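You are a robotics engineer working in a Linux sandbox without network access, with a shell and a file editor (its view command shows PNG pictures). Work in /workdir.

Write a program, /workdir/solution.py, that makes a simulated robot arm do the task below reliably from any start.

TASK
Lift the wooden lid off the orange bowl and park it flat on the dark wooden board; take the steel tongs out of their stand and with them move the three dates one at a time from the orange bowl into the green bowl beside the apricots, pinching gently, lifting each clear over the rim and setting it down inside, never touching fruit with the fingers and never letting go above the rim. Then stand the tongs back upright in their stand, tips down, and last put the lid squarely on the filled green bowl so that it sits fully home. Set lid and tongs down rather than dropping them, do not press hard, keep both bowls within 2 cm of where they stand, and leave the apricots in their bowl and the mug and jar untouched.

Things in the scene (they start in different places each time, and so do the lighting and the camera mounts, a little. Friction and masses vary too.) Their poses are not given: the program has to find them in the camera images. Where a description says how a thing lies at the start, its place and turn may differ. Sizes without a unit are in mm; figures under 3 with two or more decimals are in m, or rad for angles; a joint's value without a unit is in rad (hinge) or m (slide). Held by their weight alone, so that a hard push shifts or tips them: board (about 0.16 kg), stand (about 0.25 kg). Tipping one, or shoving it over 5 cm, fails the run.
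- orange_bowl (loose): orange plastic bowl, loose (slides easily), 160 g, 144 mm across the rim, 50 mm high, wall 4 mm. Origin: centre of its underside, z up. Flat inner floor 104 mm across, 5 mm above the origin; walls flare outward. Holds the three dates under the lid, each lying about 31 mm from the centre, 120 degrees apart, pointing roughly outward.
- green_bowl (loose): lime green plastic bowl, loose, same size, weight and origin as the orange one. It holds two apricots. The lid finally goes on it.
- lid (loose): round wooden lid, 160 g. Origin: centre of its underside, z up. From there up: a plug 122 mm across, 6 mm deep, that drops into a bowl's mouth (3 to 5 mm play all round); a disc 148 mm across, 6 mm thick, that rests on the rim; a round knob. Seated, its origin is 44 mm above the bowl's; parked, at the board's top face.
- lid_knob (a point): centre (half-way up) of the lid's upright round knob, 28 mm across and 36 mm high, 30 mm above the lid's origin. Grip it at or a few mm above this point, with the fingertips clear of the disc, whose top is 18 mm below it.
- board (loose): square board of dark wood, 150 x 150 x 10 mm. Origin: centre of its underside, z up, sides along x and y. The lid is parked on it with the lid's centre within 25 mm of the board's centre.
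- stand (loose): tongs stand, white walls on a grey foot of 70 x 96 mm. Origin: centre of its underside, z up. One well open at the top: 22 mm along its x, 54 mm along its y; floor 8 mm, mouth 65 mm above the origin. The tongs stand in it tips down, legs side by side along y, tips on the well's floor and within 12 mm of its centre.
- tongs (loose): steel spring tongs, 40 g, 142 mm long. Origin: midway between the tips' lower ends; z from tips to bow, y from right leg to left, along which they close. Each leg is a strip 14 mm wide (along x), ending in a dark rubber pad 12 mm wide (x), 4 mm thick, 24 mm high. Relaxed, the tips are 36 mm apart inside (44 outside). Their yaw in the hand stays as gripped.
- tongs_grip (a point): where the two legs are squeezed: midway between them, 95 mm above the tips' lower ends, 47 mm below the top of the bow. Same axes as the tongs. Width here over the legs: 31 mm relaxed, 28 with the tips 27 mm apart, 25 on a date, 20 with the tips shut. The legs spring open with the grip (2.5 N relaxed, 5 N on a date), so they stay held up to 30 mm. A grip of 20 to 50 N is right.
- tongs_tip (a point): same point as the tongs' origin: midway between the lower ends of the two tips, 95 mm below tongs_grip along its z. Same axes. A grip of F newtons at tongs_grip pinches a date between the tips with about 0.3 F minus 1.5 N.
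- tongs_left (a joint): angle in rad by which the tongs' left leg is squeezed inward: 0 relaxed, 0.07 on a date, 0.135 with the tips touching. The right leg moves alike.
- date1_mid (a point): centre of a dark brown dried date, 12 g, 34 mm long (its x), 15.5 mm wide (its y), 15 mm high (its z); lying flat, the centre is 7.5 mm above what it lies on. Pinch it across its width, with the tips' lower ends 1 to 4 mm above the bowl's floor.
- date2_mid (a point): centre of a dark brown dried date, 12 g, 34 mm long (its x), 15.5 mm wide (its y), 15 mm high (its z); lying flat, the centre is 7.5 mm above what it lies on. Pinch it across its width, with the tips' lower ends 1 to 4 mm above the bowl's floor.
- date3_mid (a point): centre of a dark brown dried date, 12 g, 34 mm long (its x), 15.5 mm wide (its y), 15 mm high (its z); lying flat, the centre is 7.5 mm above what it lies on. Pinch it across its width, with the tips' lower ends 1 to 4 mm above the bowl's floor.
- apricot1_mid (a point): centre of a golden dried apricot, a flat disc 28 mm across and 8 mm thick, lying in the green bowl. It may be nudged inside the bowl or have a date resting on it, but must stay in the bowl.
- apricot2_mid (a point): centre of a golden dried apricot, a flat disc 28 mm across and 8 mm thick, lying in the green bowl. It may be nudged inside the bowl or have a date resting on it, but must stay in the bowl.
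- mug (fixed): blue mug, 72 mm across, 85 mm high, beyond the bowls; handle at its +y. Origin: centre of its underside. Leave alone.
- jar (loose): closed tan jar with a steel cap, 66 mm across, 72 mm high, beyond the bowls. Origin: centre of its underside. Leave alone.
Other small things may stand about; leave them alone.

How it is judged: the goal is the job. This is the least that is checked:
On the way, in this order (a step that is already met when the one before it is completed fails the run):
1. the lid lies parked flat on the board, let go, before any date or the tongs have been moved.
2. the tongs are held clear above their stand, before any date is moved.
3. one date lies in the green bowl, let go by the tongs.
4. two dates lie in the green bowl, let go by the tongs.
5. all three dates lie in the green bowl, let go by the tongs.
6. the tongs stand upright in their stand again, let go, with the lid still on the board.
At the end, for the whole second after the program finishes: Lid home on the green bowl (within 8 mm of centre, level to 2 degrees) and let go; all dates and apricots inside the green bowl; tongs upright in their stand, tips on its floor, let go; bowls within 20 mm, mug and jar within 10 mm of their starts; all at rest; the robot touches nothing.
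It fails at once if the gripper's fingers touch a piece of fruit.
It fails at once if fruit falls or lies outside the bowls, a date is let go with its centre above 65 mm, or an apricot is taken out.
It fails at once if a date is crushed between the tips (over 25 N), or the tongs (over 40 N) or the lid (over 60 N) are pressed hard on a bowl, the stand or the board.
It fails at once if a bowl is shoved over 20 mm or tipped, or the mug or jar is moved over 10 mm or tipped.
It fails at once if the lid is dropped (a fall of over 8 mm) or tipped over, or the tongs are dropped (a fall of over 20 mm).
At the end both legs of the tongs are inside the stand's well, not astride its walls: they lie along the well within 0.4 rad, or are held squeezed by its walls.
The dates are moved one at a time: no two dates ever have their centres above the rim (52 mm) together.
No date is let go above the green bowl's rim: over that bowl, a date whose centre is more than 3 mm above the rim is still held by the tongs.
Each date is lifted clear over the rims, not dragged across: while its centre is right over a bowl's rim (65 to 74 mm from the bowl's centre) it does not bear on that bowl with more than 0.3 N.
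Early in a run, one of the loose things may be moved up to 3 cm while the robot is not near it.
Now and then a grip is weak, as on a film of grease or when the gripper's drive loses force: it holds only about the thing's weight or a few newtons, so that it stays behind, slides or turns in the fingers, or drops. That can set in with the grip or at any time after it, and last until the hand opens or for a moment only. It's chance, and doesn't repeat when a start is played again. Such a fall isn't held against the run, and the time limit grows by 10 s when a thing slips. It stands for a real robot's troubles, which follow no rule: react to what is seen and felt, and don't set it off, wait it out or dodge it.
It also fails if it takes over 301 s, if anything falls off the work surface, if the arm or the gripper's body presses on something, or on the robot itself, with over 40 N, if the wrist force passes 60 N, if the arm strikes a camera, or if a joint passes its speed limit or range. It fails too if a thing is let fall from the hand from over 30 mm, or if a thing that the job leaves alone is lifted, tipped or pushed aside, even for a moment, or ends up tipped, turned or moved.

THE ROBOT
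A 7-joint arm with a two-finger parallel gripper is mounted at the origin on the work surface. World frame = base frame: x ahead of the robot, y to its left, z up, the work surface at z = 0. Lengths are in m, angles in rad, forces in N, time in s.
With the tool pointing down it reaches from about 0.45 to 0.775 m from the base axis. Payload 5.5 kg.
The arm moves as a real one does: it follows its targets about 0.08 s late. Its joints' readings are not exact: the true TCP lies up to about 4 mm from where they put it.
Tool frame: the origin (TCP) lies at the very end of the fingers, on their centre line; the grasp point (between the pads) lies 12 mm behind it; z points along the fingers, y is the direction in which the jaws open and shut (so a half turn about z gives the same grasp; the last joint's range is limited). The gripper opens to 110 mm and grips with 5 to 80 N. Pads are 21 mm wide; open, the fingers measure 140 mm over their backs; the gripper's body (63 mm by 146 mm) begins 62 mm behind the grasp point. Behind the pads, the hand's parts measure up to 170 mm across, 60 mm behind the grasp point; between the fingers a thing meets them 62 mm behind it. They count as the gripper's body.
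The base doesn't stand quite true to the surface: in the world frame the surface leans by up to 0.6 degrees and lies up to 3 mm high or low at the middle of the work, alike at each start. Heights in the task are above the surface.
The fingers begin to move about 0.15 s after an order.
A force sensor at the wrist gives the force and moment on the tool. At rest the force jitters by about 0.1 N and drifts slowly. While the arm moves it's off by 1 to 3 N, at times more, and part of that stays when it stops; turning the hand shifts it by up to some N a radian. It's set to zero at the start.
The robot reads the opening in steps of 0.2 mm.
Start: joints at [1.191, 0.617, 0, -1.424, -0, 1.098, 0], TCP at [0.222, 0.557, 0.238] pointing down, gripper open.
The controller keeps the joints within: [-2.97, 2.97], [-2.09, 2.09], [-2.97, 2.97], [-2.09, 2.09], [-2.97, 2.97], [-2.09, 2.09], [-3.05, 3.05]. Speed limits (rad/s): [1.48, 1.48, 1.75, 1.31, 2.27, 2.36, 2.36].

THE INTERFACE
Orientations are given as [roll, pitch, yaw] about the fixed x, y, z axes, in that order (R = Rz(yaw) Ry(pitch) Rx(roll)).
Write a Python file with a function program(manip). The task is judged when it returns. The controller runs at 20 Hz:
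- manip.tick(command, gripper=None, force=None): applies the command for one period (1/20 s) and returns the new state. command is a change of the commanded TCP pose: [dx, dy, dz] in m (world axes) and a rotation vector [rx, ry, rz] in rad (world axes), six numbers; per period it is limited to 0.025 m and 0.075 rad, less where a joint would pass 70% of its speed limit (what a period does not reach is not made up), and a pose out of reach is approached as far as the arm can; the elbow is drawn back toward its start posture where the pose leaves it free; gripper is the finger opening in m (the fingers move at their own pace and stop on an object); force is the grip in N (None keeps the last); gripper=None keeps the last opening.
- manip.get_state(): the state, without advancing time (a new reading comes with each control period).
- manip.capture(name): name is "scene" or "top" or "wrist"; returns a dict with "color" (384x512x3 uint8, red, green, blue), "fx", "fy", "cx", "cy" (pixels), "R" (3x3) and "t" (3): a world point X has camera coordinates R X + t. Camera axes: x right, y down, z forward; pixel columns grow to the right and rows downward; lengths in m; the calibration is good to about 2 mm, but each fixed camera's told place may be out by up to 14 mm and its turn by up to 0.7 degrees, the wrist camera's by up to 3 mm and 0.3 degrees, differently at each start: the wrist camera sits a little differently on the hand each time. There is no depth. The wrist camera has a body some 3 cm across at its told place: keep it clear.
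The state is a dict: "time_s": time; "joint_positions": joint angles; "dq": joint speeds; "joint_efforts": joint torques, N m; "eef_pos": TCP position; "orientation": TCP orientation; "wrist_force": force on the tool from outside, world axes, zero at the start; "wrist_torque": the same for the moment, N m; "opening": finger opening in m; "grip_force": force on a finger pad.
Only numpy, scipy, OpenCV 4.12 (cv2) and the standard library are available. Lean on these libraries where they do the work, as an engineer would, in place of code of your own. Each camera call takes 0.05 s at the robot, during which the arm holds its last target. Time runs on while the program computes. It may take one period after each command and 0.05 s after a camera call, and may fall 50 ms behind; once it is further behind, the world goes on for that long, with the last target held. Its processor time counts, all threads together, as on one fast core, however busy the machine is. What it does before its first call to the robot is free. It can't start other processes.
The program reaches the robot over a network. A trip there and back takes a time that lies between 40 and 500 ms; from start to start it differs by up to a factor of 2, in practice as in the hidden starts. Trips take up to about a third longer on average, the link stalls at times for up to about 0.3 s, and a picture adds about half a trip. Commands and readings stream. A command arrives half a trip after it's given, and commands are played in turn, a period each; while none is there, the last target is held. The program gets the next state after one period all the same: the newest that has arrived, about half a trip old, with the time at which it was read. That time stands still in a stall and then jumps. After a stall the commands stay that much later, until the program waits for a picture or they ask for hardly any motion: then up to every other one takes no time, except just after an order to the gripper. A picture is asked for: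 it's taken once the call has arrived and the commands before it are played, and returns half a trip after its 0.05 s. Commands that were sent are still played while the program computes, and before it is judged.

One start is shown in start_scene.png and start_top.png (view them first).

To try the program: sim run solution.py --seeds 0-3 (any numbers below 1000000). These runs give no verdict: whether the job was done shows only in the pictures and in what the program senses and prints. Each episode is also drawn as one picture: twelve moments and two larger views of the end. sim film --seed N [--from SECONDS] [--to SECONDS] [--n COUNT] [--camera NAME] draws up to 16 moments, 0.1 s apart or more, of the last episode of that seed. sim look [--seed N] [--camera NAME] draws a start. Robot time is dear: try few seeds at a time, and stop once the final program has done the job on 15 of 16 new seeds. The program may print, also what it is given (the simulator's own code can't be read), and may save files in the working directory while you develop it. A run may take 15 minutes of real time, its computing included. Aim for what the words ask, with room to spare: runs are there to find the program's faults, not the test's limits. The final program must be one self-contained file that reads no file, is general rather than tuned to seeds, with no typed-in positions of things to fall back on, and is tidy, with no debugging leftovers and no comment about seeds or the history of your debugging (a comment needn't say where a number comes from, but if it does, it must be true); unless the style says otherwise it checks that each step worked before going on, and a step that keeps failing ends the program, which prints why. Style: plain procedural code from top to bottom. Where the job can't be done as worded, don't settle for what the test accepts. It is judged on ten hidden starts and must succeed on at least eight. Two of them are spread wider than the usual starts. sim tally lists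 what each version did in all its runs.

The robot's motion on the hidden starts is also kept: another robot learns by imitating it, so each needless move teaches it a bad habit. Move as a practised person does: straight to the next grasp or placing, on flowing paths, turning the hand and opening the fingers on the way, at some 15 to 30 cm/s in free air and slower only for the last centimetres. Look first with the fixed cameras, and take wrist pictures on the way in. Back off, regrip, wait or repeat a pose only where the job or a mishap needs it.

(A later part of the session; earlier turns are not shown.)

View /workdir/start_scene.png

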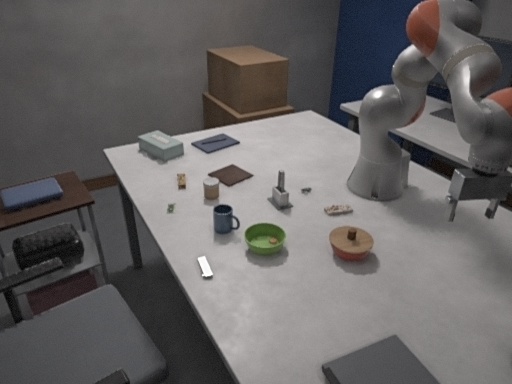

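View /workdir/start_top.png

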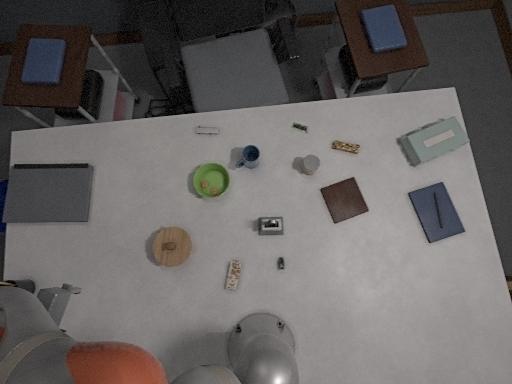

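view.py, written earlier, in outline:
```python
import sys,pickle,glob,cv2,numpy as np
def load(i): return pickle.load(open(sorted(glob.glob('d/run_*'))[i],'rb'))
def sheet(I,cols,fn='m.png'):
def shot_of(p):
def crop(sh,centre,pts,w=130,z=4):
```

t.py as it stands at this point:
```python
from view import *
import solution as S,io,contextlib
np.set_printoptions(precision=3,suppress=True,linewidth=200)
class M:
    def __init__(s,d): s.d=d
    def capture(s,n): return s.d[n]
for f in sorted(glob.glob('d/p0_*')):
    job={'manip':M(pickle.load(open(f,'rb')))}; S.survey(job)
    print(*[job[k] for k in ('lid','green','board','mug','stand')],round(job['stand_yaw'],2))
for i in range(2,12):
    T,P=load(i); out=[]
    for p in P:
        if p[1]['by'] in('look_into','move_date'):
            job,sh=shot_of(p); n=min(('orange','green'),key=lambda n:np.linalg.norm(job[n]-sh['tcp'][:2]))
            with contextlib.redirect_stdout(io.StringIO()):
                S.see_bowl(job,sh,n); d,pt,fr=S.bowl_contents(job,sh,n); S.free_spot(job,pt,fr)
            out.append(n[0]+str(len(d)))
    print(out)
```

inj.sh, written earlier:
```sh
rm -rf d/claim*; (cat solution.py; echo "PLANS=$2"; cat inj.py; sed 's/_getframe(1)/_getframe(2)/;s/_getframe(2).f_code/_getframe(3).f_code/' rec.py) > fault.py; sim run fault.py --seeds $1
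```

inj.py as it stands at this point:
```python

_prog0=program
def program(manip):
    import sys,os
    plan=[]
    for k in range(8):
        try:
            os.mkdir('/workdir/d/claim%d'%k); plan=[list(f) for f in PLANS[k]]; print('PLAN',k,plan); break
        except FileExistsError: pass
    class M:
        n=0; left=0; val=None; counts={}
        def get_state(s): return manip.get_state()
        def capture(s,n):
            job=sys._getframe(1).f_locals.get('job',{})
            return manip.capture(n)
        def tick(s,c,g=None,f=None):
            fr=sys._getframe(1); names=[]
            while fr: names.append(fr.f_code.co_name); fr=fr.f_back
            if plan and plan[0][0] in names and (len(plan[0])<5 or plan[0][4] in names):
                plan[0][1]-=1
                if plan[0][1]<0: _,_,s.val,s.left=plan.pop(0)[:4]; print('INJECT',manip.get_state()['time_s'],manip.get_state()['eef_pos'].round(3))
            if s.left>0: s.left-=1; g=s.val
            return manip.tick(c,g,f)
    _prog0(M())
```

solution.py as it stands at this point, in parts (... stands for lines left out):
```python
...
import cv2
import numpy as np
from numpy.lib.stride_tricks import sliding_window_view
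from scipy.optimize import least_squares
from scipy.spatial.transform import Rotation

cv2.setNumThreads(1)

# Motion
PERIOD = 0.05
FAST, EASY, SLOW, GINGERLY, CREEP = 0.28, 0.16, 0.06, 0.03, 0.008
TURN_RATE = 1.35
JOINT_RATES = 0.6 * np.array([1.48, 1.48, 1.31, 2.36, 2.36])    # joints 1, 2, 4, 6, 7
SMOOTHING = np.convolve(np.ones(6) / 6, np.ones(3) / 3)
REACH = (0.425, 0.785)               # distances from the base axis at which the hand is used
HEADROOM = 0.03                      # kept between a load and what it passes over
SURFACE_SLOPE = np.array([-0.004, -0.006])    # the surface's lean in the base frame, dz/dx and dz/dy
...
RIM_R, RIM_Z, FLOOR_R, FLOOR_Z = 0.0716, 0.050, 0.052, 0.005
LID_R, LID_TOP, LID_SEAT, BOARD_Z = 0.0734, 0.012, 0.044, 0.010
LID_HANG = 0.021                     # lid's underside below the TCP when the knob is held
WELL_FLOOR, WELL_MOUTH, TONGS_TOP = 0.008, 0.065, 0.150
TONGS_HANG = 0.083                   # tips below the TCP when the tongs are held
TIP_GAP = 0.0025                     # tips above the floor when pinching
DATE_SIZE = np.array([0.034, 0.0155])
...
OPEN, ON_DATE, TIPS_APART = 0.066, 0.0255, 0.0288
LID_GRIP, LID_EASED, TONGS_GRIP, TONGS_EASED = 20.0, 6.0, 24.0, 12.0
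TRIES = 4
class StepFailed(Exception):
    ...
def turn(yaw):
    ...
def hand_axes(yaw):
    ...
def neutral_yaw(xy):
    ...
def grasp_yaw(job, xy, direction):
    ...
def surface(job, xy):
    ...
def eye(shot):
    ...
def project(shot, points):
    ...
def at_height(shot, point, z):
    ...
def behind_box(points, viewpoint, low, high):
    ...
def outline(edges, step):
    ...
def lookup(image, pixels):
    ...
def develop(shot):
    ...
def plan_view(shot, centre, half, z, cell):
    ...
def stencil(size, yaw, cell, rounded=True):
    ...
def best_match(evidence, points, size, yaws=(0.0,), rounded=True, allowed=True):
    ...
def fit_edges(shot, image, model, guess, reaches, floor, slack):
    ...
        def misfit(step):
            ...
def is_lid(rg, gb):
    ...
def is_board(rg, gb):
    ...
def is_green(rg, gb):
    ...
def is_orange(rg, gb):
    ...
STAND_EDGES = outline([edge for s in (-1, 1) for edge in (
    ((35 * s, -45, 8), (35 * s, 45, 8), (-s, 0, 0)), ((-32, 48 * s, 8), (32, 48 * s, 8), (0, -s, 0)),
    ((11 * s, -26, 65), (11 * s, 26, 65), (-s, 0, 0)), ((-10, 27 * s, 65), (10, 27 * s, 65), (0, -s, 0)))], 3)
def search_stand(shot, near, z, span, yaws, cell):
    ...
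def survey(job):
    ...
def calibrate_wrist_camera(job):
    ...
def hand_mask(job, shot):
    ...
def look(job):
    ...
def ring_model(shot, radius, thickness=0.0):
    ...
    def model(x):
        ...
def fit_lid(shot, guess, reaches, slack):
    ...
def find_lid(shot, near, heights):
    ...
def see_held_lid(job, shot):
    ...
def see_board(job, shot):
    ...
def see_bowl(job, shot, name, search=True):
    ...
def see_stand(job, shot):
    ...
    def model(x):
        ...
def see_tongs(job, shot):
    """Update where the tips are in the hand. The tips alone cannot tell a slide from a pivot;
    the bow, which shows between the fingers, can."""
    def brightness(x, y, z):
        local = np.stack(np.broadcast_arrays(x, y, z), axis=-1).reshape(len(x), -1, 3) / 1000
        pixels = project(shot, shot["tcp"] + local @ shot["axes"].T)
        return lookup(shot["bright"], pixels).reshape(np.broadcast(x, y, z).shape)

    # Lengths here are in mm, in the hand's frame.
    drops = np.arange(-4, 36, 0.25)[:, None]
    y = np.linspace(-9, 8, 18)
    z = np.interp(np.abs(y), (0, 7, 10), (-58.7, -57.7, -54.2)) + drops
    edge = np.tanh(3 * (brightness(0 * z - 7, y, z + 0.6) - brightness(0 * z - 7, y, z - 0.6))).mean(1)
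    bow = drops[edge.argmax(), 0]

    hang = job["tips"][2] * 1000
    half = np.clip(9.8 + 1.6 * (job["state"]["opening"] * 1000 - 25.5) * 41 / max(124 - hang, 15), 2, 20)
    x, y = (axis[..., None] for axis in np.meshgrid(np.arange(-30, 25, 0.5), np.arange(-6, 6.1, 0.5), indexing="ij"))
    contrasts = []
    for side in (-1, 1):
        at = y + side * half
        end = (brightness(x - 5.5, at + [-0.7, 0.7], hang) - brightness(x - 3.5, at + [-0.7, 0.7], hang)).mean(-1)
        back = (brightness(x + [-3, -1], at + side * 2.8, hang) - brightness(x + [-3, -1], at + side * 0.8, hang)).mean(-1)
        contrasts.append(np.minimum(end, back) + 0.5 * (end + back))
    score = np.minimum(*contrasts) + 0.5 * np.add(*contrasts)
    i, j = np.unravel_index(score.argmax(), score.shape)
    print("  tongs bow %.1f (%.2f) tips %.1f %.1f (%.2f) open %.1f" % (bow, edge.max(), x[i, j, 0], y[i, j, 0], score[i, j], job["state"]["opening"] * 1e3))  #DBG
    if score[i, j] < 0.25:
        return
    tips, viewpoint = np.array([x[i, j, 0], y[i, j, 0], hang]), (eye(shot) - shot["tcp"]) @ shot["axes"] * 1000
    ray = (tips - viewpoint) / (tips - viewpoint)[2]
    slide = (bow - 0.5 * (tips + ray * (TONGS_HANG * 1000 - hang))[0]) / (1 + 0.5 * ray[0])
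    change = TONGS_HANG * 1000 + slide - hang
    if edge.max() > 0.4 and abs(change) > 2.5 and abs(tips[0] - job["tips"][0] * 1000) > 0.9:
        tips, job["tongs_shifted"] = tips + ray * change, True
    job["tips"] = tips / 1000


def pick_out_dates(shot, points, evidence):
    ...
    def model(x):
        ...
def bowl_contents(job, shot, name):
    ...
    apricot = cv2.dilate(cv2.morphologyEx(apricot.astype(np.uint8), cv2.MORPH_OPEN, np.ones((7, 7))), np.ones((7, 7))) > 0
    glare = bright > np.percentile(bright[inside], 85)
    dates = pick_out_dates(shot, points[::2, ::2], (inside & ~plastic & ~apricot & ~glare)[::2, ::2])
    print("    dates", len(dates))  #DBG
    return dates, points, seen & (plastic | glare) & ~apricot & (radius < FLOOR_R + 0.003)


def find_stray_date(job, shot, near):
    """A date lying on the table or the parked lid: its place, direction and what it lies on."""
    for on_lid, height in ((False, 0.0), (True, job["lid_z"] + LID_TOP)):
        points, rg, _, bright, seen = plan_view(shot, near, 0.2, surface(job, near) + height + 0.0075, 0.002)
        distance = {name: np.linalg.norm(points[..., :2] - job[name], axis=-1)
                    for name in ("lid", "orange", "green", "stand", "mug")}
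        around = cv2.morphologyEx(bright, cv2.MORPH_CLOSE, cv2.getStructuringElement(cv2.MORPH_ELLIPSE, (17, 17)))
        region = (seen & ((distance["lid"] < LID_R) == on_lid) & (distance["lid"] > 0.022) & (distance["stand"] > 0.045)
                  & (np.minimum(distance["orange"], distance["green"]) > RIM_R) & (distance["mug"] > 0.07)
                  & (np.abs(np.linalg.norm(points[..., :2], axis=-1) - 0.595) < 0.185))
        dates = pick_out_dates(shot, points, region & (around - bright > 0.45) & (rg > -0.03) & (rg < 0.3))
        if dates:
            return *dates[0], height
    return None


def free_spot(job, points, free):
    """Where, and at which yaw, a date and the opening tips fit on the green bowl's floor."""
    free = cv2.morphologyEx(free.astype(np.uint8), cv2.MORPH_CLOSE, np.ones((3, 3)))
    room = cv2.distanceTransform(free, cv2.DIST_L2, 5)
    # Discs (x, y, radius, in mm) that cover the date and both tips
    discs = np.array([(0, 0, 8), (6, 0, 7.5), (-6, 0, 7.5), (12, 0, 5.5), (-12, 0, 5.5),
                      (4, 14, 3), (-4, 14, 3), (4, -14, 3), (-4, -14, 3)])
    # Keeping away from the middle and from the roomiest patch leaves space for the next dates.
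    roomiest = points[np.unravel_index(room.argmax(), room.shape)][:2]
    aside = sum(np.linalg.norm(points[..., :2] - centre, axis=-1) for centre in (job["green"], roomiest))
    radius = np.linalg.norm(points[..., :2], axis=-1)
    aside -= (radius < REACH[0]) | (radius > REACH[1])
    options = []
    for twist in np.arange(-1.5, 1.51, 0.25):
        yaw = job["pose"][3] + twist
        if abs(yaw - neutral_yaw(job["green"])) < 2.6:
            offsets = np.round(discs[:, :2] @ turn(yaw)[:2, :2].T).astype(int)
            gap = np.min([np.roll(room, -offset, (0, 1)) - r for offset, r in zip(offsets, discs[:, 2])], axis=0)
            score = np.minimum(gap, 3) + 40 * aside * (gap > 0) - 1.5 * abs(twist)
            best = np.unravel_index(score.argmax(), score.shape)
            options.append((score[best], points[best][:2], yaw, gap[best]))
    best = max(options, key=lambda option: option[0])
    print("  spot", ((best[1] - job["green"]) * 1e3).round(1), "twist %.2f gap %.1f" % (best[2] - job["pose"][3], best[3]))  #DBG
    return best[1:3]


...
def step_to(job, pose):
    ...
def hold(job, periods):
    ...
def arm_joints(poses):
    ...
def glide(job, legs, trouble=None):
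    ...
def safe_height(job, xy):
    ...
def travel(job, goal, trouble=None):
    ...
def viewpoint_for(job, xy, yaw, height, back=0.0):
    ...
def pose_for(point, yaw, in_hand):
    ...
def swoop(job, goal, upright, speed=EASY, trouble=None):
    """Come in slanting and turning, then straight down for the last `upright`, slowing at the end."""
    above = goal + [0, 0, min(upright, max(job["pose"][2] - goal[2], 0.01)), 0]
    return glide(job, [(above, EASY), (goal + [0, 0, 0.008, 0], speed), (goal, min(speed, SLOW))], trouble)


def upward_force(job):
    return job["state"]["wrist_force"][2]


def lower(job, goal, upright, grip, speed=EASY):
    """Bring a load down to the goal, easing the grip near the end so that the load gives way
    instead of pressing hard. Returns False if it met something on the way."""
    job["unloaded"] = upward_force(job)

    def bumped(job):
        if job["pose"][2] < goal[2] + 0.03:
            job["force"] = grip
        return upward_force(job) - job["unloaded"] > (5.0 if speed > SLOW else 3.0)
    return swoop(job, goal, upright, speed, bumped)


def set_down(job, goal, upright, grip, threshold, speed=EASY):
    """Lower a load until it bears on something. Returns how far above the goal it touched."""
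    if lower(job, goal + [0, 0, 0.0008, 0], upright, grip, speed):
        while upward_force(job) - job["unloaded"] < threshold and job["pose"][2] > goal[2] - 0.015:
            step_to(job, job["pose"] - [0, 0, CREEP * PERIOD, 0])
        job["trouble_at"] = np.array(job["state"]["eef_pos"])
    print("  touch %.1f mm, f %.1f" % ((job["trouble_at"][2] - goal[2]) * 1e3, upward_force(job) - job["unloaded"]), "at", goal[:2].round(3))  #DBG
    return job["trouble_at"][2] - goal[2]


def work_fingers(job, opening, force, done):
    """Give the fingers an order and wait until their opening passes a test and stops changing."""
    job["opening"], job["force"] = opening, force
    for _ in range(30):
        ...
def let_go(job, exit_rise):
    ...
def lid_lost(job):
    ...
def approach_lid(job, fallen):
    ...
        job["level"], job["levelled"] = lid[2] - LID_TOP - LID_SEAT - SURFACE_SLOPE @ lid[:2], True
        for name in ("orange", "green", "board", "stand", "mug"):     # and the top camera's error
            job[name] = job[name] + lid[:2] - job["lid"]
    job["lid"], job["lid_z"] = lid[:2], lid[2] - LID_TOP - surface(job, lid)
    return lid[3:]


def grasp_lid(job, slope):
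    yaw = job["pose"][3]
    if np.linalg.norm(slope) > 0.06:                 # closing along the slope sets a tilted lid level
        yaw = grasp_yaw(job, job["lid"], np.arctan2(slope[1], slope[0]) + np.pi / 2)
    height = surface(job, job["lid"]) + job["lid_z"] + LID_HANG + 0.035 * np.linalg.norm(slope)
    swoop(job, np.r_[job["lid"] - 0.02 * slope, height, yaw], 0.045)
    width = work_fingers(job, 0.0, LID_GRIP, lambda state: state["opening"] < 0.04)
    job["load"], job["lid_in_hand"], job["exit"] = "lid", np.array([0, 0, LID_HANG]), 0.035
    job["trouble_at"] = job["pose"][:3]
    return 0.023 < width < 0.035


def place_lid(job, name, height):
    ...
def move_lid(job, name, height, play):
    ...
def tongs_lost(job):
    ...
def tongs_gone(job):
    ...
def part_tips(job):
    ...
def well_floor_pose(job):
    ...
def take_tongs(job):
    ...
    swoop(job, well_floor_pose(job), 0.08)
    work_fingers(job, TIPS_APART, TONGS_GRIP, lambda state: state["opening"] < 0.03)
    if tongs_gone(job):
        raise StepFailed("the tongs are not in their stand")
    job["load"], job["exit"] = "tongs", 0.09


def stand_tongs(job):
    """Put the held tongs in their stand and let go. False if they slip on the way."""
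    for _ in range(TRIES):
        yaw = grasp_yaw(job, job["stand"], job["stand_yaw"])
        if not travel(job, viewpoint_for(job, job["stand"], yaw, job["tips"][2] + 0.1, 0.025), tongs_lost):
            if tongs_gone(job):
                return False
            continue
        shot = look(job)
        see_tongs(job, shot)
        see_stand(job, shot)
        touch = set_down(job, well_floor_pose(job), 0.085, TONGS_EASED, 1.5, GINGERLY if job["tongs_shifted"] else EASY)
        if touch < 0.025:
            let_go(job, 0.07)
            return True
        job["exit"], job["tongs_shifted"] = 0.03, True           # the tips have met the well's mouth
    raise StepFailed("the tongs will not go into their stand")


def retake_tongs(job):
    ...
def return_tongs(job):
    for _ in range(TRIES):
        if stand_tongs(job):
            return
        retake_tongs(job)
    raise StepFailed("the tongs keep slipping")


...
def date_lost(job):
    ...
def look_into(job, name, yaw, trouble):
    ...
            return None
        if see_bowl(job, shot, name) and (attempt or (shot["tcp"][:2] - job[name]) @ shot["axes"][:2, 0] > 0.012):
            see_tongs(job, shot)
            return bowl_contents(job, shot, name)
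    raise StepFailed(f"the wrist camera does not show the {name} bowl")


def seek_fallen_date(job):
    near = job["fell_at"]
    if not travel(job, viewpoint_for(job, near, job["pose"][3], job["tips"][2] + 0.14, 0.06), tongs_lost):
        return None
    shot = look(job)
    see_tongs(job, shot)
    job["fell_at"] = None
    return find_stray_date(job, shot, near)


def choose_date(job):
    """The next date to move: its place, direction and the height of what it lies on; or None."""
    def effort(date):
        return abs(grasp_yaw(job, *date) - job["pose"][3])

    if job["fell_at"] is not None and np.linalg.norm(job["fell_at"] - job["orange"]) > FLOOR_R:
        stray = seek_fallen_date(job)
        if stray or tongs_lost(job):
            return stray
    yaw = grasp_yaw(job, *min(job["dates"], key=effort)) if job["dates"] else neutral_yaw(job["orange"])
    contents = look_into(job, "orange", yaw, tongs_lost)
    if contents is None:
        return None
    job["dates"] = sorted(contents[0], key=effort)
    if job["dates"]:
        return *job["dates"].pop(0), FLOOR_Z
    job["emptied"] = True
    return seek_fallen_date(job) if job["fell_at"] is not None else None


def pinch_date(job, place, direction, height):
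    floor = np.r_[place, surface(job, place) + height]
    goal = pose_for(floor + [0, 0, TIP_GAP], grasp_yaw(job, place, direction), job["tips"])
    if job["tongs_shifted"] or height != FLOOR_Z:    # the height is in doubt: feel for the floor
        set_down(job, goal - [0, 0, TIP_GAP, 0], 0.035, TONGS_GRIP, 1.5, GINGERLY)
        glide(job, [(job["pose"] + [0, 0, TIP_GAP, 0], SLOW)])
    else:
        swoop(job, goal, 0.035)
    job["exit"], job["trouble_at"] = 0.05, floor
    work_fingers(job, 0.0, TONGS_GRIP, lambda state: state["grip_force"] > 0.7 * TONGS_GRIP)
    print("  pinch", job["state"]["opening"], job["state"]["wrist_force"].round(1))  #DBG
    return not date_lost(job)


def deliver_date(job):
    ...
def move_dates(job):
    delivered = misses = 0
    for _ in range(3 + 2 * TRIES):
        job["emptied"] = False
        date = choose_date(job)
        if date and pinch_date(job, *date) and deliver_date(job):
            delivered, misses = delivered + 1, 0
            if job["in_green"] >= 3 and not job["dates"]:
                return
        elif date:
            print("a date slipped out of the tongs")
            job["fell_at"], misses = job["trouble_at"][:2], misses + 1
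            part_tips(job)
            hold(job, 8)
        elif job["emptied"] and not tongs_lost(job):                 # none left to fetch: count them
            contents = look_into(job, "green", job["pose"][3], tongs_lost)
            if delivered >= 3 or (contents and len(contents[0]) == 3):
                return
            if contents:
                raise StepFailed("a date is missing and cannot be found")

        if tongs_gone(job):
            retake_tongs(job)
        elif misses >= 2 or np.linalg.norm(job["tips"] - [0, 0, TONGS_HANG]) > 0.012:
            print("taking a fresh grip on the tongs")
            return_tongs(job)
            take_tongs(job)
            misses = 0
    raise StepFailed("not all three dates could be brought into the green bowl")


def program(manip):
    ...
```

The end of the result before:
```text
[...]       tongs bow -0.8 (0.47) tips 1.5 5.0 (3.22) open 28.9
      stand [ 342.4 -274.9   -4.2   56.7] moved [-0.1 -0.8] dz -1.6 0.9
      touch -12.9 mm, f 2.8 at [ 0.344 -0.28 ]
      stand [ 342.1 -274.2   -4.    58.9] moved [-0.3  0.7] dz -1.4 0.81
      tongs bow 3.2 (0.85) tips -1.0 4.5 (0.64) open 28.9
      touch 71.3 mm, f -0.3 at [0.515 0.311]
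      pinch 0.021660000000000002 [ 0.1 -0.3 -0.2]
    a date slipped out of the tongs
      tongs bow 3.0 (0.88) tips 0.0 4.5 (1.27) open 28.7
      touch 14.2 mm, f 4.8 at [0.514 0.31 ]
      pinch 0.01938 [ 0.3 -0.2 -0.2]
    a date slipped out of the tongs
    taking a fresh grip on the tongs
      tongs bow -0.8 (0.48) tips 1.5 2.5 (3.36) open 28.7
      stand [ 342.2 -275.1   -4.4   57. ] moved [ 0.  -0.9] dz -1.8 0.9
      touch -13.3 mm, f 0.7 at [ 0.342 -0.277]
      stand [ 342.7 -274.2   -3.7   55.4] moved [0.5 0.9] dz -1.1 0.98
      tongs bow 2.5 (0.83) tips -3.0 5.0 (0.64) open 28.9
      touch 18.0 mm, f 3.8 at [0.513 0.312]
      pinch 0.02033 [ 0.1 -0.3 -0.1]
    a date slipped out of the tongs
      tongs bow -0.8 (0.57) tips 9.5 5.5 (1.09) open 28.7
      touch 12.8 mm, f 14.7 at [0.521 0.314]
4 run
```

```bash
cd /workdir; ls d/run* | tail -5; ls pics | grep _15; sim film --seed 15 --from 26 --to 42 --n 16 --camera wrist
```

```text
d/run_1799219158812.pkl
d/run_1799219482825_6bff.pkl
d/run_1799219482949_43a7.pkl
d/run_1799219483004_5a1f.pkl
d/run_1799219483025_9233.pkl
film_34_15.png
picture: /workdir/pics/part_0_15.png
```

```bash
cd /workdir; python3 view.py -4 7,8,9,10,11,12,13,14; cp m.png m2.png; python3 view.py -3 3,4,5,6,7,8,9,10
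```

View /workdir/m2.png

View /workdir/m.png

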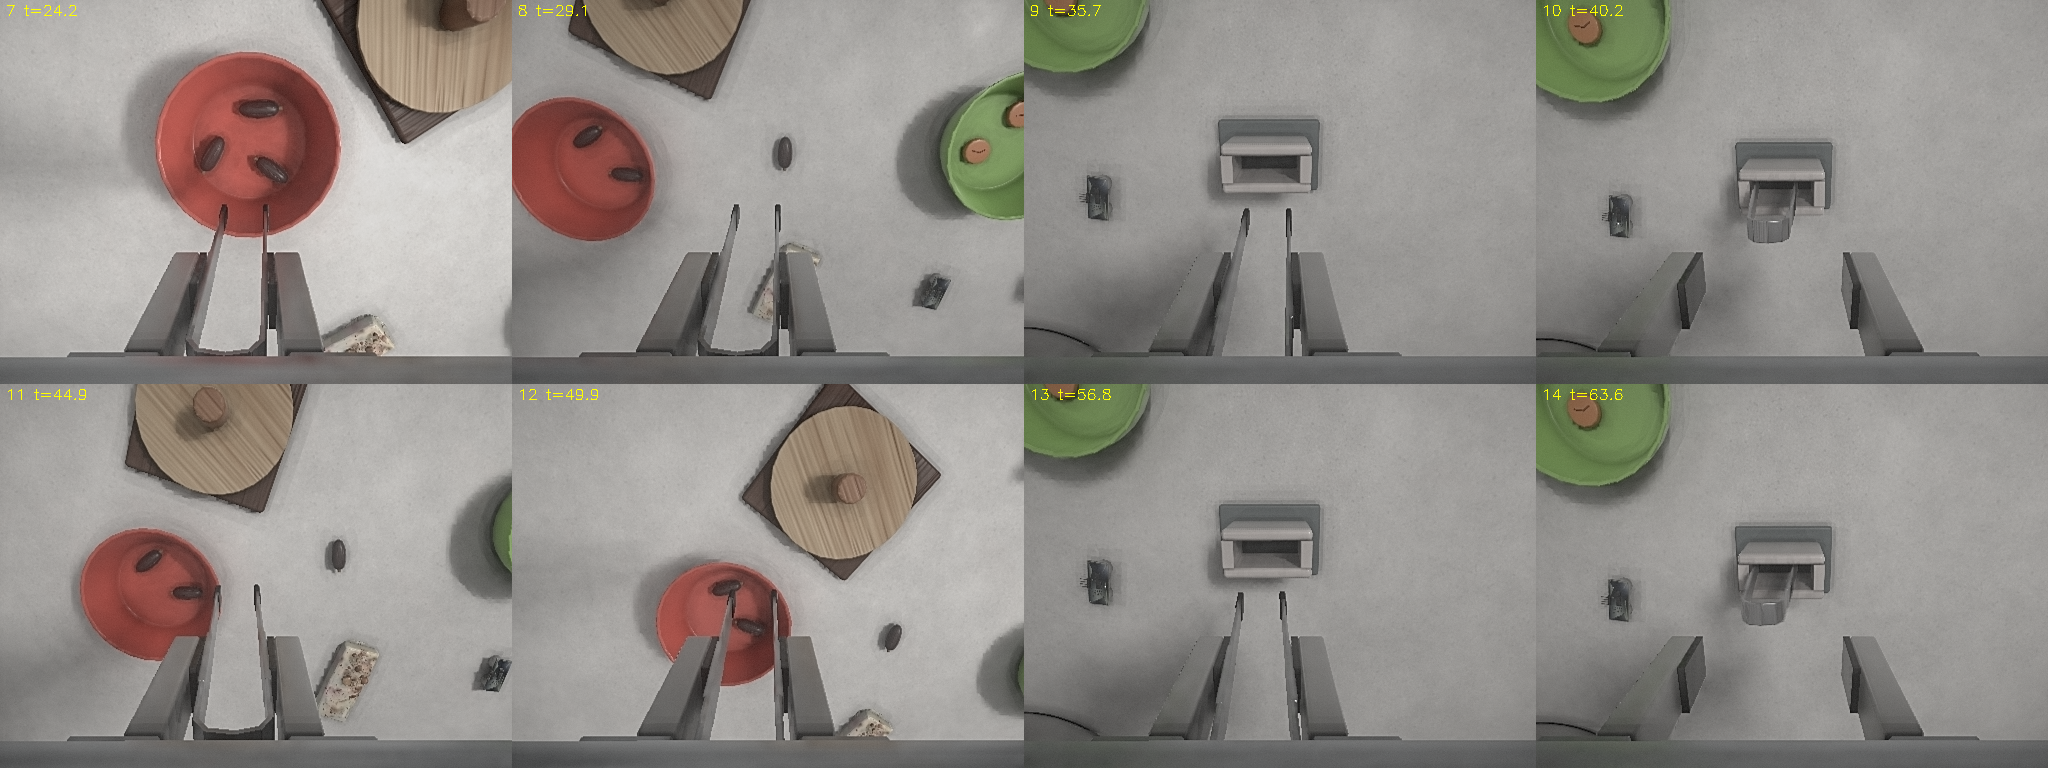

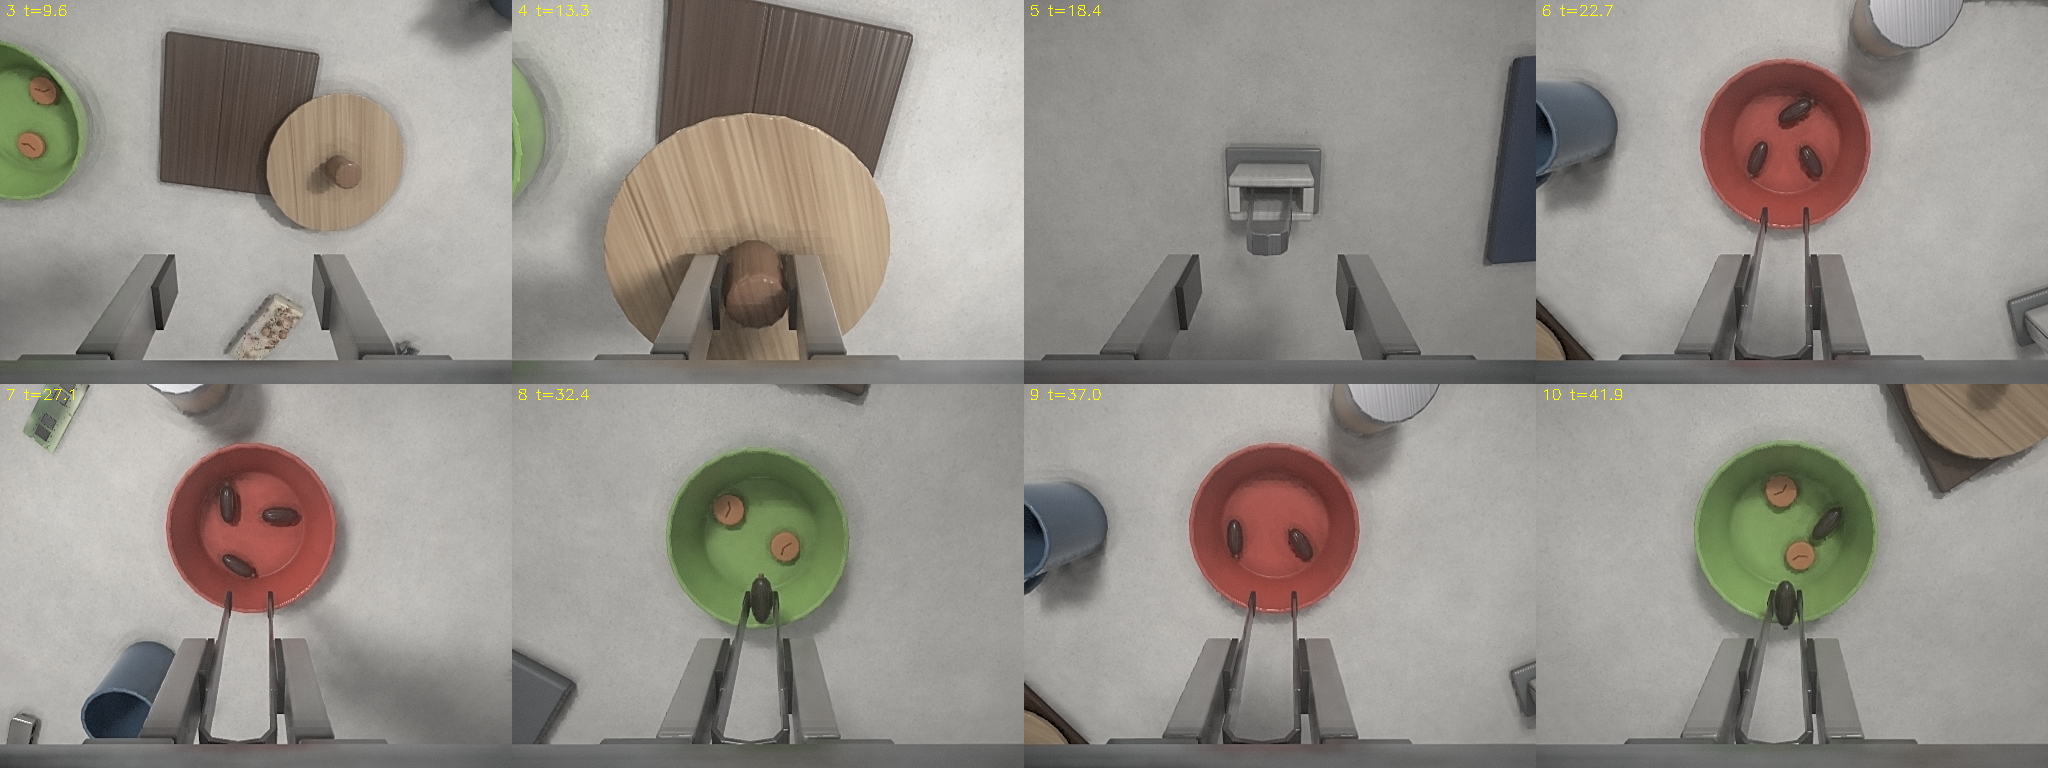

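```bash
cd /workdir; python3 - <<'E'
s=open('solution.py').read()
def cut(a,b,new):
    global s
    i=s.index(a); j=s.index(b,i) if b else len(s); s=s[:i]+new+s[j:]
def rep(a,b):
    global s
    assert s.count(a)==1,a; s=s.replace(a,b)
cut("def find_stray_date","def free_spot",'''def find_stray_date(job, shot, near):
    """A date lying on the table or the parked lid: its place, direction and what it lies on."""
    for on_lid, height in ((False, 0.0), (True, job["lid_z"] + LID_TOP)):
        points, rg, _, bright, seen = plan_view(shot, near, 0.2, surface(job, near) + height + 0.0075, 0.002)
        distance = {name: np.linalg.norm(points[..., :2] - job[name], axis=-1)
                    for name in ("lid", "orange", "green", "stand", "mug")}
        radius = np.linalg.norm(points[..., :2], axis=-1)
        region = ((distance["lid"] < LID_R) == on_lid) & (distance["lid"] > 0.03) & (distance["stand"] > 0.06)
        region &= (distance["orange"] > RIM_R) & (distance["green"] > RIM_R) & (distance["mug"] > 0.07)
        region &= seen & (radius > 0.41) & (radius < REACH[1])
        dark = bright < np.median(bright[seen]) - 0.45
        count, labels, stats, _ = cv2.connectedComponentsWithStats(
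            cv2.morphologyEx((dark & seen).astype(np.uint8), cv2.MORPH_OPEN, np.ones((3, 3))))
        date_sized = np.isin(labels, [k for k in range(1, count) if 65 < stats[k, cv2.CC_STAT_AREA] < 260])
        dates = pick_out_dates(shot, points, region & date_sized & (rg > -0.02) & (rg < 0.3))
        if dates:
            return *dates[0], height
    return None


''')
cut("def lower","def set_down",'''def lower(job, goal, upright, grip, speed=EASY):
    """Bring a load down to the goal, easing the grip near the end so that the load gives way
    instead of pressing hard. Returns False if it met something on the way."""
    job["unloaded"] = upward_force(job)

    def bumped(job):
        above = job["pose"][2] - goal[2]
        if above < 0.03:
            job["force"] = grip
        return upward_force(job) - job["unloaded"] > (2.5 if speed < SLOW and above < upright - 0.005 else 5.5)

    for _ in range(TRIES):
        if swoop(job, goal, upright, speed, bumped):
            return True
        hold(job, 8)                                 # a jolt passes, a contact stays
        if upward_force(job) - job["unloaded"] > 1.5:
            return False
    raise StepFailed("the wrist force is too unsteady to set anything down")


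''')
rep('''    above = goal + [0, 0, min(upright, max(job["pose"][2] - goal[2], 0.01)), 0]
    return glide(job, [(above, EASY), (goal + [0, 0, 0.008, 0], speed), (goal, min(speed, SLOW))], trouble)
''','''    above, near = (goal + [0, 0, min(rise, job["pose"][2] - goal[2]), 0] for rise in (upright, 0.008))
    return glide(job, [(above, EASY), (near, speed), (goal, min(speed, SLOW))], trouble)
''')
rep("0.28, 0.16, 0.06, 0.03, 0.008","0.28, 0.16, 0.06, 0.02, 0.008")
cut("def grasp_lid","    width = work",'''def grasp_lid(job, slope):
    height = surface(job, job["lid"]) + job["lid_z"] + LID_HANG + 0.035 * np.linalg.norm(slope)
    swoop(job, np.r_[job["lid"] - 0.02 * slope, height, job["pose"][3]], 0.045)
''')
rep("np.arange(-6, 6.1, 0.5)","np.arange(-10, 10.1, 0.5)")
rep('''    if edge.max() > 0.4 and abs(change) > 2.5 and abs(tips[0] - job["tips"][0] * 1000) > 0.9:
''','''    bow_shows = edge.max() > 0.4 and (bow > 2.5 or change < 0)    # any higher, the gripper hides it
    if bow_shows and abs(change) > 2.5 and abs(tips[0] - job["tips"][0] * 1000) > 0.9:
''')
rep('''        glide(job, [(job["pose"] + [0, 0, TIP_GAP, 0], SLOW)])
''','''        job["tips"][2] -= job["trouble_at"][2] - job["pose"][2]      # they gave way by this much
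        job["tongs_shifted"] = True
        glide(job, [(job["pose"] + [0, 0, TIP_GAP, 0], SLOW)])
''')
rep('''        elif misses >= 2 or np.linalg.norm(job["tips"] - [0, 0, TONGS_HANG]) > 0.012:''','''        elif misses >= 2 or np.abs(job["tips"][:2]).max() > 0.01 or not -0.006 < job["tips"][2] - TONGS_HANG < 0.01:''')
open('solution.py','w').write(s)
E
cat > t.py <<'E'
from view import *
import solution as S,io,contextlib
np.set_printoptions(precision=3,suppress=True,linewidth=200)
n=len(glob.glob('d/run_*'))
for i in range(2,n):
    T,P=load(i); out=[]
    for p in P[2:]:
        job,sh=shot_of(p)
        if job['load']=='tongs':
            r=S.find_stray_date(job,sh,sh['tcp'][:2])
            if r or p[1]['by']=='seek_fallen_date': print(i,p[1]['by'],r)
        if p[1]['by'] in('look_into','place_lid','stand_tongs'):
            out.append(max(t[3]['wrist_force'][2] for t in T[p[3]:p[3]+20])-p[2]['wrist_force'][2])
    print(np.round(out,1))
E
python3 t.py
cat >> inj.py <<'E'

_wfp=well_floor_pose; _OFF=[]
def well_floor_pose(job):
    p=_wfp(job)
    if job['load'] is None and _OFF: p=p+_OFF.pop()
    return p
E
sed -i "s/; print('PLAN',k,plan); break/; print('PLAN',k,plan); _OFF.extend(plan.pop(0)[1:] for _ in range(plan[0][0]=='off')); break/" inj.py
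sh inj.sh 15-18 "[[('deliver_date',24,.029,8)],[('off',0,0,.008,0)],[('off',0,0,.018,0),('place_lid',70,.04,8)],[('choose_date',30,.037,2)]]" > out2.txt; grep -v -e "bowl [og]" -e spot -e "drawn" out2.txt
```

```text
[1.4 1.6 1.1]
3 move_date (array([0.545, 0.128]), np.float64(1.308996938995747), 0.0)
3 move_date (array([0.482, 0.369]), np.float64(1.7443467514856135), 0.0)
3 stand_tongs (array([ 0.677, -0.255]), np.float64(2.8324266075401714), 0.0)
[2.2 2.7 2. ]
4 move_date (array([ 0.713, -0.289]), np.float64(0.8040938280685583), 0.0)
[1.7 2.4 1.4]
5 look_into (array([ 0.486, -0.178]), np.float64(2.940255716581602), 0.022)
5 look_into (array([ 0.487, -0.181]), np.float64(2.617993877991494), 0.022)
[1.6 1.7 2.5 3.8 5.2 1.1 4.1 0.  1.9 1.8]
6 look_into (array([ 0.684, -0.311]), np.float64(-0.0565006062332772), 0.0)
[1.8 1.5 1.8 1.1 1.4 1.5 3.4 0.9 1.7 2.1]
7 look_into (array([0.521, 0.106]), np.float64(1.050980050721962), 0.0)
7 stand_tongs (array([ 0.551, -0.317]), np.float64(2.921037529038545), 0.0)
[1.9 3.5 1.5 1.7 2.1 2.4 2.  1.4 1.5 2.2]
8 look_into (array([ 0.459, -0.244]), np.float64(0.06854449693837285), 0.0)
8 look_into (array([ 0.551, -0.087]), np.float64(2.878197595763675), 0.0)
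8 look_into (array([ 0.448, -0.235]), np.float64(1.9060603515669863), 0.0)
[2.4 3.  1.1 3.3 2.2 1.9 2.1 1.  2.6 3.4]
9 look_into (array([0.638, 0.019]), np.float64(1.0471975511965976), 0.0)
[1.3 2.6 2.1 2.  1.5 1.6 1.6 2.  3.2 1.8]
10 look_into (array([0.523, 0.099]), np.float64(1.3559033414364123), 0.0)
10 look_into (array([0.594, 0.232]), np.float64(0.7217806595401353), 0.0)
[2.8 3.  1.7 1.6 2.4 1.1 1.9 2.2 2.3 1.4]
11 look_into (array([ 0.602, -0.014]), np.float64(1.0621285262571478), 0.0)
11 look_into (array([ 0.604, -0.016]), np.float64(1.8604195503231857), 0.0)
[1.4 3.6 2.  2.7 2.9 1.5 4.7 1.8 2.5 1.8]
12 seek_fallen_date (array([0.516, 0.323]), np.float64(0.5586991741569594), 0.0)
12 seek_fallen_date (array([0.426, 0.112]), np.float64(0.4711339508825474), 0.0)
12 seek_fallen_date (array([0.424, 0.109]), np.float64(0.3445533989100335), 0.0)
12 seek_fallen_date (array([0.597, 0.171]), np.float64(0.2172306393693575), 0.0)
12 seek_fallen_date (array([0.424, 0.109]), np.float64(0.3233379624210574), 0.0)
12 seek_fallen_date (array([0.477, 0.211]), np.float64(1.3237081840127796), 0.0)
12 seek_fallen_date (array([0.425, 0.109]), np.float64(0.33321442696927805), 0.0)
[3.4 1.  3.6 0.5 1.8]
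13 look_into (array([ 0.701, -0.292]), np.float64(0.8658252006583077), 0.0)
13 look_into (array([ 0.692, -0.297]), np.float64(0.5235987755982988), 0.0)
13 look_into (array([0.425, 0.258]), np.float64(0.4310801485267703), 0.0)
13 look_into (array([ 0.703, -0.294]), np.float64(1.2788605290112953), 0.0)
13 look_into (array([0.474, 0.221]), np.float64(1.0471975511965976), 0.022)
13 look_into (array([ 0.7  , -0.291]), np.float64(0.8242530279329294), 0.0)
[0.7 1.6 1.9 0.7 2.2 1.8 1.8 2.  2.3 1.4]
[1.7 2.4 2.3 1.6 1.5 1.1 2.  2.1 2.3]
15 seek_fallen_date (array([0.504, 0.104]), np.float64(0.6395391449700767), 0.0)
15 seek_fallen_date (array([0.504, 0.102]), np.float64(0.4778889854606946), 0.0)
15 seek_fallen_date (array([0.504, 0.104]), np.float64(0.636679873564721), 0.0)
[0.7 4.8 3.2 1.3 1.1 1.6 1.4 1.9 1.8 1.9 1.3]
seed 15: ran (112.86 s, 1.81 s of it while the program computed)
  peaks (forces smoothed over 0.04 s; joint_speed as a share of its limit): {'wrist_N': 13.43, 'joint_speed': 0.58}
  printed:
    /workdir/d/run_1799219743719_d158.pkl
    PLAN 0 [['deliver_date', 24, 0.029, 8]]
      lid [377.2 305.5  49.7   0.    0. ] dz -2.9 moved [-1.  -2.6]
      held lid [-0.4 -0.  21.2] [0. 0.] 0.97
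      board [21. 15.] 0.45
      touch -0.5 mm, f 14.4 at [0.558 0.246]
      stand [ 342.3 -274.8   -3.8   56.3] moved [ 0.3 -2.2] dz -1.1 0.91
      tongs bow 1.5 (0.94) tips -0.5 0.5 (1.74) open 28.9
        dates 3
      pinch 0.02546 [ 0.5 -0.6 -0. ]
    INJECT 18.2167 [0.397 0.211 0.157]
    a date slipped out of the tongs
      tongs bow 1.8 (0.91) tips -0.5 0.5 (4.13) open 28.9
      touch 21.2 mm, f 3.7 at [0.514 0.321]
      pinch 0.020900000000000002 [-0.1  0.1 -0.2]
    a date slipped out of the tongs
    taking a fresh grip on the tongs
      tongs bow -0.8 (0.48) tips -0.5 -0.5 (3.63) open 28.9
      stand [ 342.4 -275.2   -4.    56. ] moved [ 0.1 -0.4] dz -1.3 1.0
      touch -0.5 mm, f 3.8 at [ 0.342 -0.275]
      stand [ 342.2 -274.4   -2.8   53.7] moved [-0.2  0.8] dz -0.1 0.8
      tongs bow 0.2 (0.77) tips -12.5 -7.5 (0.67) open 28.9
      touch 8.1 mm, f 6.6 at [0.467 0.2  ]
      pinch 0.020710000000000003 [-0.1  0.2 -0.2]
    a date slipped out of the tongs
    taking a fresh grip on the tongs
      tongs bow -0.8 (0.47) tips 0.5 -1.0 (3.41) open 28.9
      stand [ 342.4 -275.2   -4.2   56.3] moved [ 0.2 -0.9] dz -1.5 1.0
      touch -1.4 mm, f 2.1 at [ 0.343 -0.274]
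      stand [ 342.1 -274.4   -3.4   56.3] moved [-0.3  0.8] dz -0.7 0.82
      tongs bow 0.5 (0.80) tips 0.5 -4.0 (1.39) open 28.9
      touch -0.4 mm, f 2.8 at [0.431 0.121]
      pinch 0.02527 [ 0.7 -0.4  1.5]
      tongs bow -0.8 (0.89) tips -0.5 -1.5 (2.77) open 25.3
        dates 0
      touch -0.6 mm, f 2.4 at [ 0.503 -0.086]
      release f 6.0
      tongs bow -0.2 (0.72) tips -0.5 -1.5 (1.82) open 28.9
        dates 2
      touch -0.8 mm, f 2.4 at [0.407 0.321]
      pinch 0.02527 [ 0.2 -0.9  0.1]
      tongs bow -0.8 (0.22) tips -1.0 -1.0 (2.20) open 25.3
        dates 1
      touch -0.6 mm, f 2.7 at [ 0.447 -0.124]
      release f 3.1
      tongs bow -1.0 (0.81) tips -0.5 -2.5 (2.02) open 28.9
        dates 1
      touch -1.4 mm, f 3.1 at [0.376 0.278]
      pinch 0.02527 [-0.2 -1.1  0.2]
      tongs bow -0.8 (0.69) tips -1.0 -1.0 (2.17) open 25.3
        dates 2
      touch -1.3 mm, f 2.9 at [ 0.481 -0.143]
      release f 8.5
      tongs bow -0.8 (0.45) tips -0.5 -1.0 (3.32) open 28.9
      stand [ 343.3 -274.2   -2.8   54.7] moved [1.2 0.2] dz -0.2 1.0
      touch -1.1 mm, f 3.1 at [ 0.343 -0.273]
      lid [558.5 247.5  16.5   0.    0. ] dz 1.2 moved [-0.3  1.2]
      held lid [ 0.1  0.1 21.8] [0. 0.] 1.0
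      touch 0.2 mm, f 10.6 at [ 0.477 -0.112]
    done
seed 16: ran (21.22 s, 0.29 s of it while the program computed)
  peaks (forces smoothed over 0.04 s; joint_speed as a share of its limit): {'wrist_N': 12.29, 'joint_speed': 0.54}
  printed:
    /workdir/d/run_1799219743961_2762.pkl
    PLAN 3 [['choose_date', 30, 0.037, 2]]
      lid [ 426.7 -269.1   53.2    0.     0. ] dz -2.7 moved [14.4  5.6]
      held lid [ 0.5 -0.3 21.3] [0. 0.] 0.96
      board [-6. -9.] 0.3
      touch 0.0 mm, f 11.9 at [ 0.64 -0.15]
      stand [454.6  24.4  -4.8 655.2] moved [-3.8  9.8] dz -0.2 0.87
    INJECT 14.7 [ 0.437 -0.125  0.17 ]
    the tongs slipped out of the fingers
      stand [456.5  26.   -4.6 639.4] moved [1.9 1.6] dz 0.1 0.8
    stopped: the tongs are not in their stand
seed 17: ran (77.23 s, 1.02 s of it while the program computed)
  peaks (forces smoothed over 0.04 s; joint_speed as a share of its limit): {'wrist_N': 35.05, 'joint_speed': 0.56}
  printed:
    /workdir/d/run_1799219743835_a6a6.pkl
    PLAN 2 [['off', 0, 0, 0.018, 0], ['place_lid', 70, 0.04, 8]]
      lid [ 530.7 -102.2   51.4    0.     0. ] dz -3.1 moved [15.  -9.3]
      held lid [-0.1 -0.2 20.8] [0. 0.] 1.0
      board [  3. -21.] 0.42
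      touch 1.8 mm, f 12.8 at [ 0.358 -0.406]
      stand [ 602.3  146.8   -6.4 -404.3] moved [0.3 3.2] dz -0.1 0.88
      tongs bow 18.5 (0.95) tips -5.5 -1.0 (2.98) open 28.9
        dates 3
      touch -0.6 mm, f 7.9 at [ 0.502 -0.093]
      pinch 0.025650000000000003 [ 0.5 -0.3 -0.7]
      tongs bow 16.8 (0.92) tips 0.5 0.0 (4.74) open 25.7
        dates 0
      touch -3.1 mm, f 11.5 at [0.434 0.328]
      release f 24.2
    taking a fresh grip on the tongs
      tongs bow 14.5 (0.94) tips 2.0 -1.0 (2.68) open 27.6
      stand [ 601.9  146.6   -6.6 -391.9] moved [-0.4 -0.2] dz -0.2 0.87
      touch -2.3 mm, f 3.2 at [0.604 0.147]
      stand [ 602.1  146.7   -7.1 -397.2] moved [0.2 0.1] dz -0.8 0.87
      tongs bow 0.8 (0.77) tips -0.5 -3.5 (1.12) open 28.9
        dates 2
      pinch 0.02546 [0.3 0.4 0.6]
      tongs bow 1.0 (0.95) tips -1.0 -2.5 (4.36) open 25.5
        dates 1
      release f -0.7
      tongs bow 1.0 (0.72) tips -1.0 -2.0 (1.84) open 28.9
        dates 1
      pinch 0.02546 [-0.2  0.4 -0. ]
      tongs bow 1.2 (0.86) tips -1.5 -1.5 (2.78) open 25.5
        dates 2
      release f -0.4
      tongs bow 0.0 (0.90) tips -1.0 -1.5 (7.83) open 28.9
      stand [ 602.   146.    -6.5 -390.4] moved [-0.1 -0.7] dz -0.1 0.94
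      touch -0.8 mm, f 3.2 at [0.602 0.148]
      lid [ 358.8 -406.6   19.8    0.     0. ] dz -0.1 moved [0.4 0. ]
    INJECT 64.3667 [ 0.359 -0.406  0.043]
    the lid slipped
      lid [ 355.9 -343.    19.9    7.6    0.7] dz -33.7 moved [ -48.6 -105.2]
      held lid [-1.  -0.  21.7] [0. 0.] 0.96
      touch -0.1 mm, f 11.4 at [0.435 0.362]
    done
seed 18: ran (67.17 s, 0.9 s of it while the program computed)
  peaks (forces smoothed over 0.04 s; joint_speed as a share of its limit): {'wrist_N': 32.78, 'joint_speed': 0.55}
  printed:
    /workdir/d/run_1799219743740_9b68.pkl
    PLAN 1 [['off', 0, 0, 0.008, 0]]
      lid [ 441.4 -276.2   52.5    0.     0. ] dz -3.4 moved [ -0.6 -11.4]
      held lid [-0.2 -0.2 20.7] [0. 0.] 0.89
      board [ 3. 42.] 0.47
      touch 0.1 mm, f 11.5 at [0.48  0.433]
      stand [ 566.1  187.5   -6.8 -280.5] moved [-1.2 10.9] dz -0.2 0.98
      tongs bow 8.5 (0.90) tips -3.0 -0.5 (2.04) open 28.9
        dates 3
      touch -0.7 mm, f 4.6 at [ 0.447 -0.307]
      pinch 0.025650000000000003 [ 1.6  0.1 -0.4]
      tongs bow 5.8 (0.74) tips 0.0 0.0 (4.17) open 25.7
        dates 0
      touch -2.5 mm, f 10.0 at [ 0.611 -0.04 ]
      release f 30.4
      tongs bow 3.5 (0.89) tips 1.0 -1.5 (1.76) open 28.3
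        dates 2
      touch 1.2 mm, f 1.9 at [ 0.411 -0.264]
      pinch 0.02546 [ 1.5  0.2 -0.2]
      tongs bow 4.0 (0.87) tips 0.0 -1.0 (2.90) open 25.5
        dates 1
      touch 1.0 mm, f 1.6 at [ 0.625 -0.105]
      release f 6.0
      tongs bow 2.5 (0.93) tips 0.5 0.0 (2.56) open 28.7
        dates 1
      touch 1.4 mm, f 3.6 at [ 0.464 -0.255]
      pinch 0.02546 [ 1.3 -1.4 -0.4]
      tongs bow 3.2 (0.97) tips -0.5 -0.5 (4.05) open 25.5
        dates 2
      touch 1.5 mm, f 1.9 at [ 0.586 -0.1  ]
      release f 3.9
      tongs bow 3.2 (0.98) tips 0.0 -0.5 (7.06) open 28.9
      stand [ 566.   187.9   -6.2 -286.6] moved [-0.2  0.5] dz 0.5 0.86
      touch 1.8 mm, f 4.5 at [0.566 0.188]
      lid [479.4 433.3  14.7   0.    0. ] dz 0.6 moved [-0.8  0.7]
      held lid [ 0.  -0.  21.1] [0. 0.] 0.99
      touch 0.6 mm, f 13.6 at [ 0.609 -0.076]
    done
4 run
```

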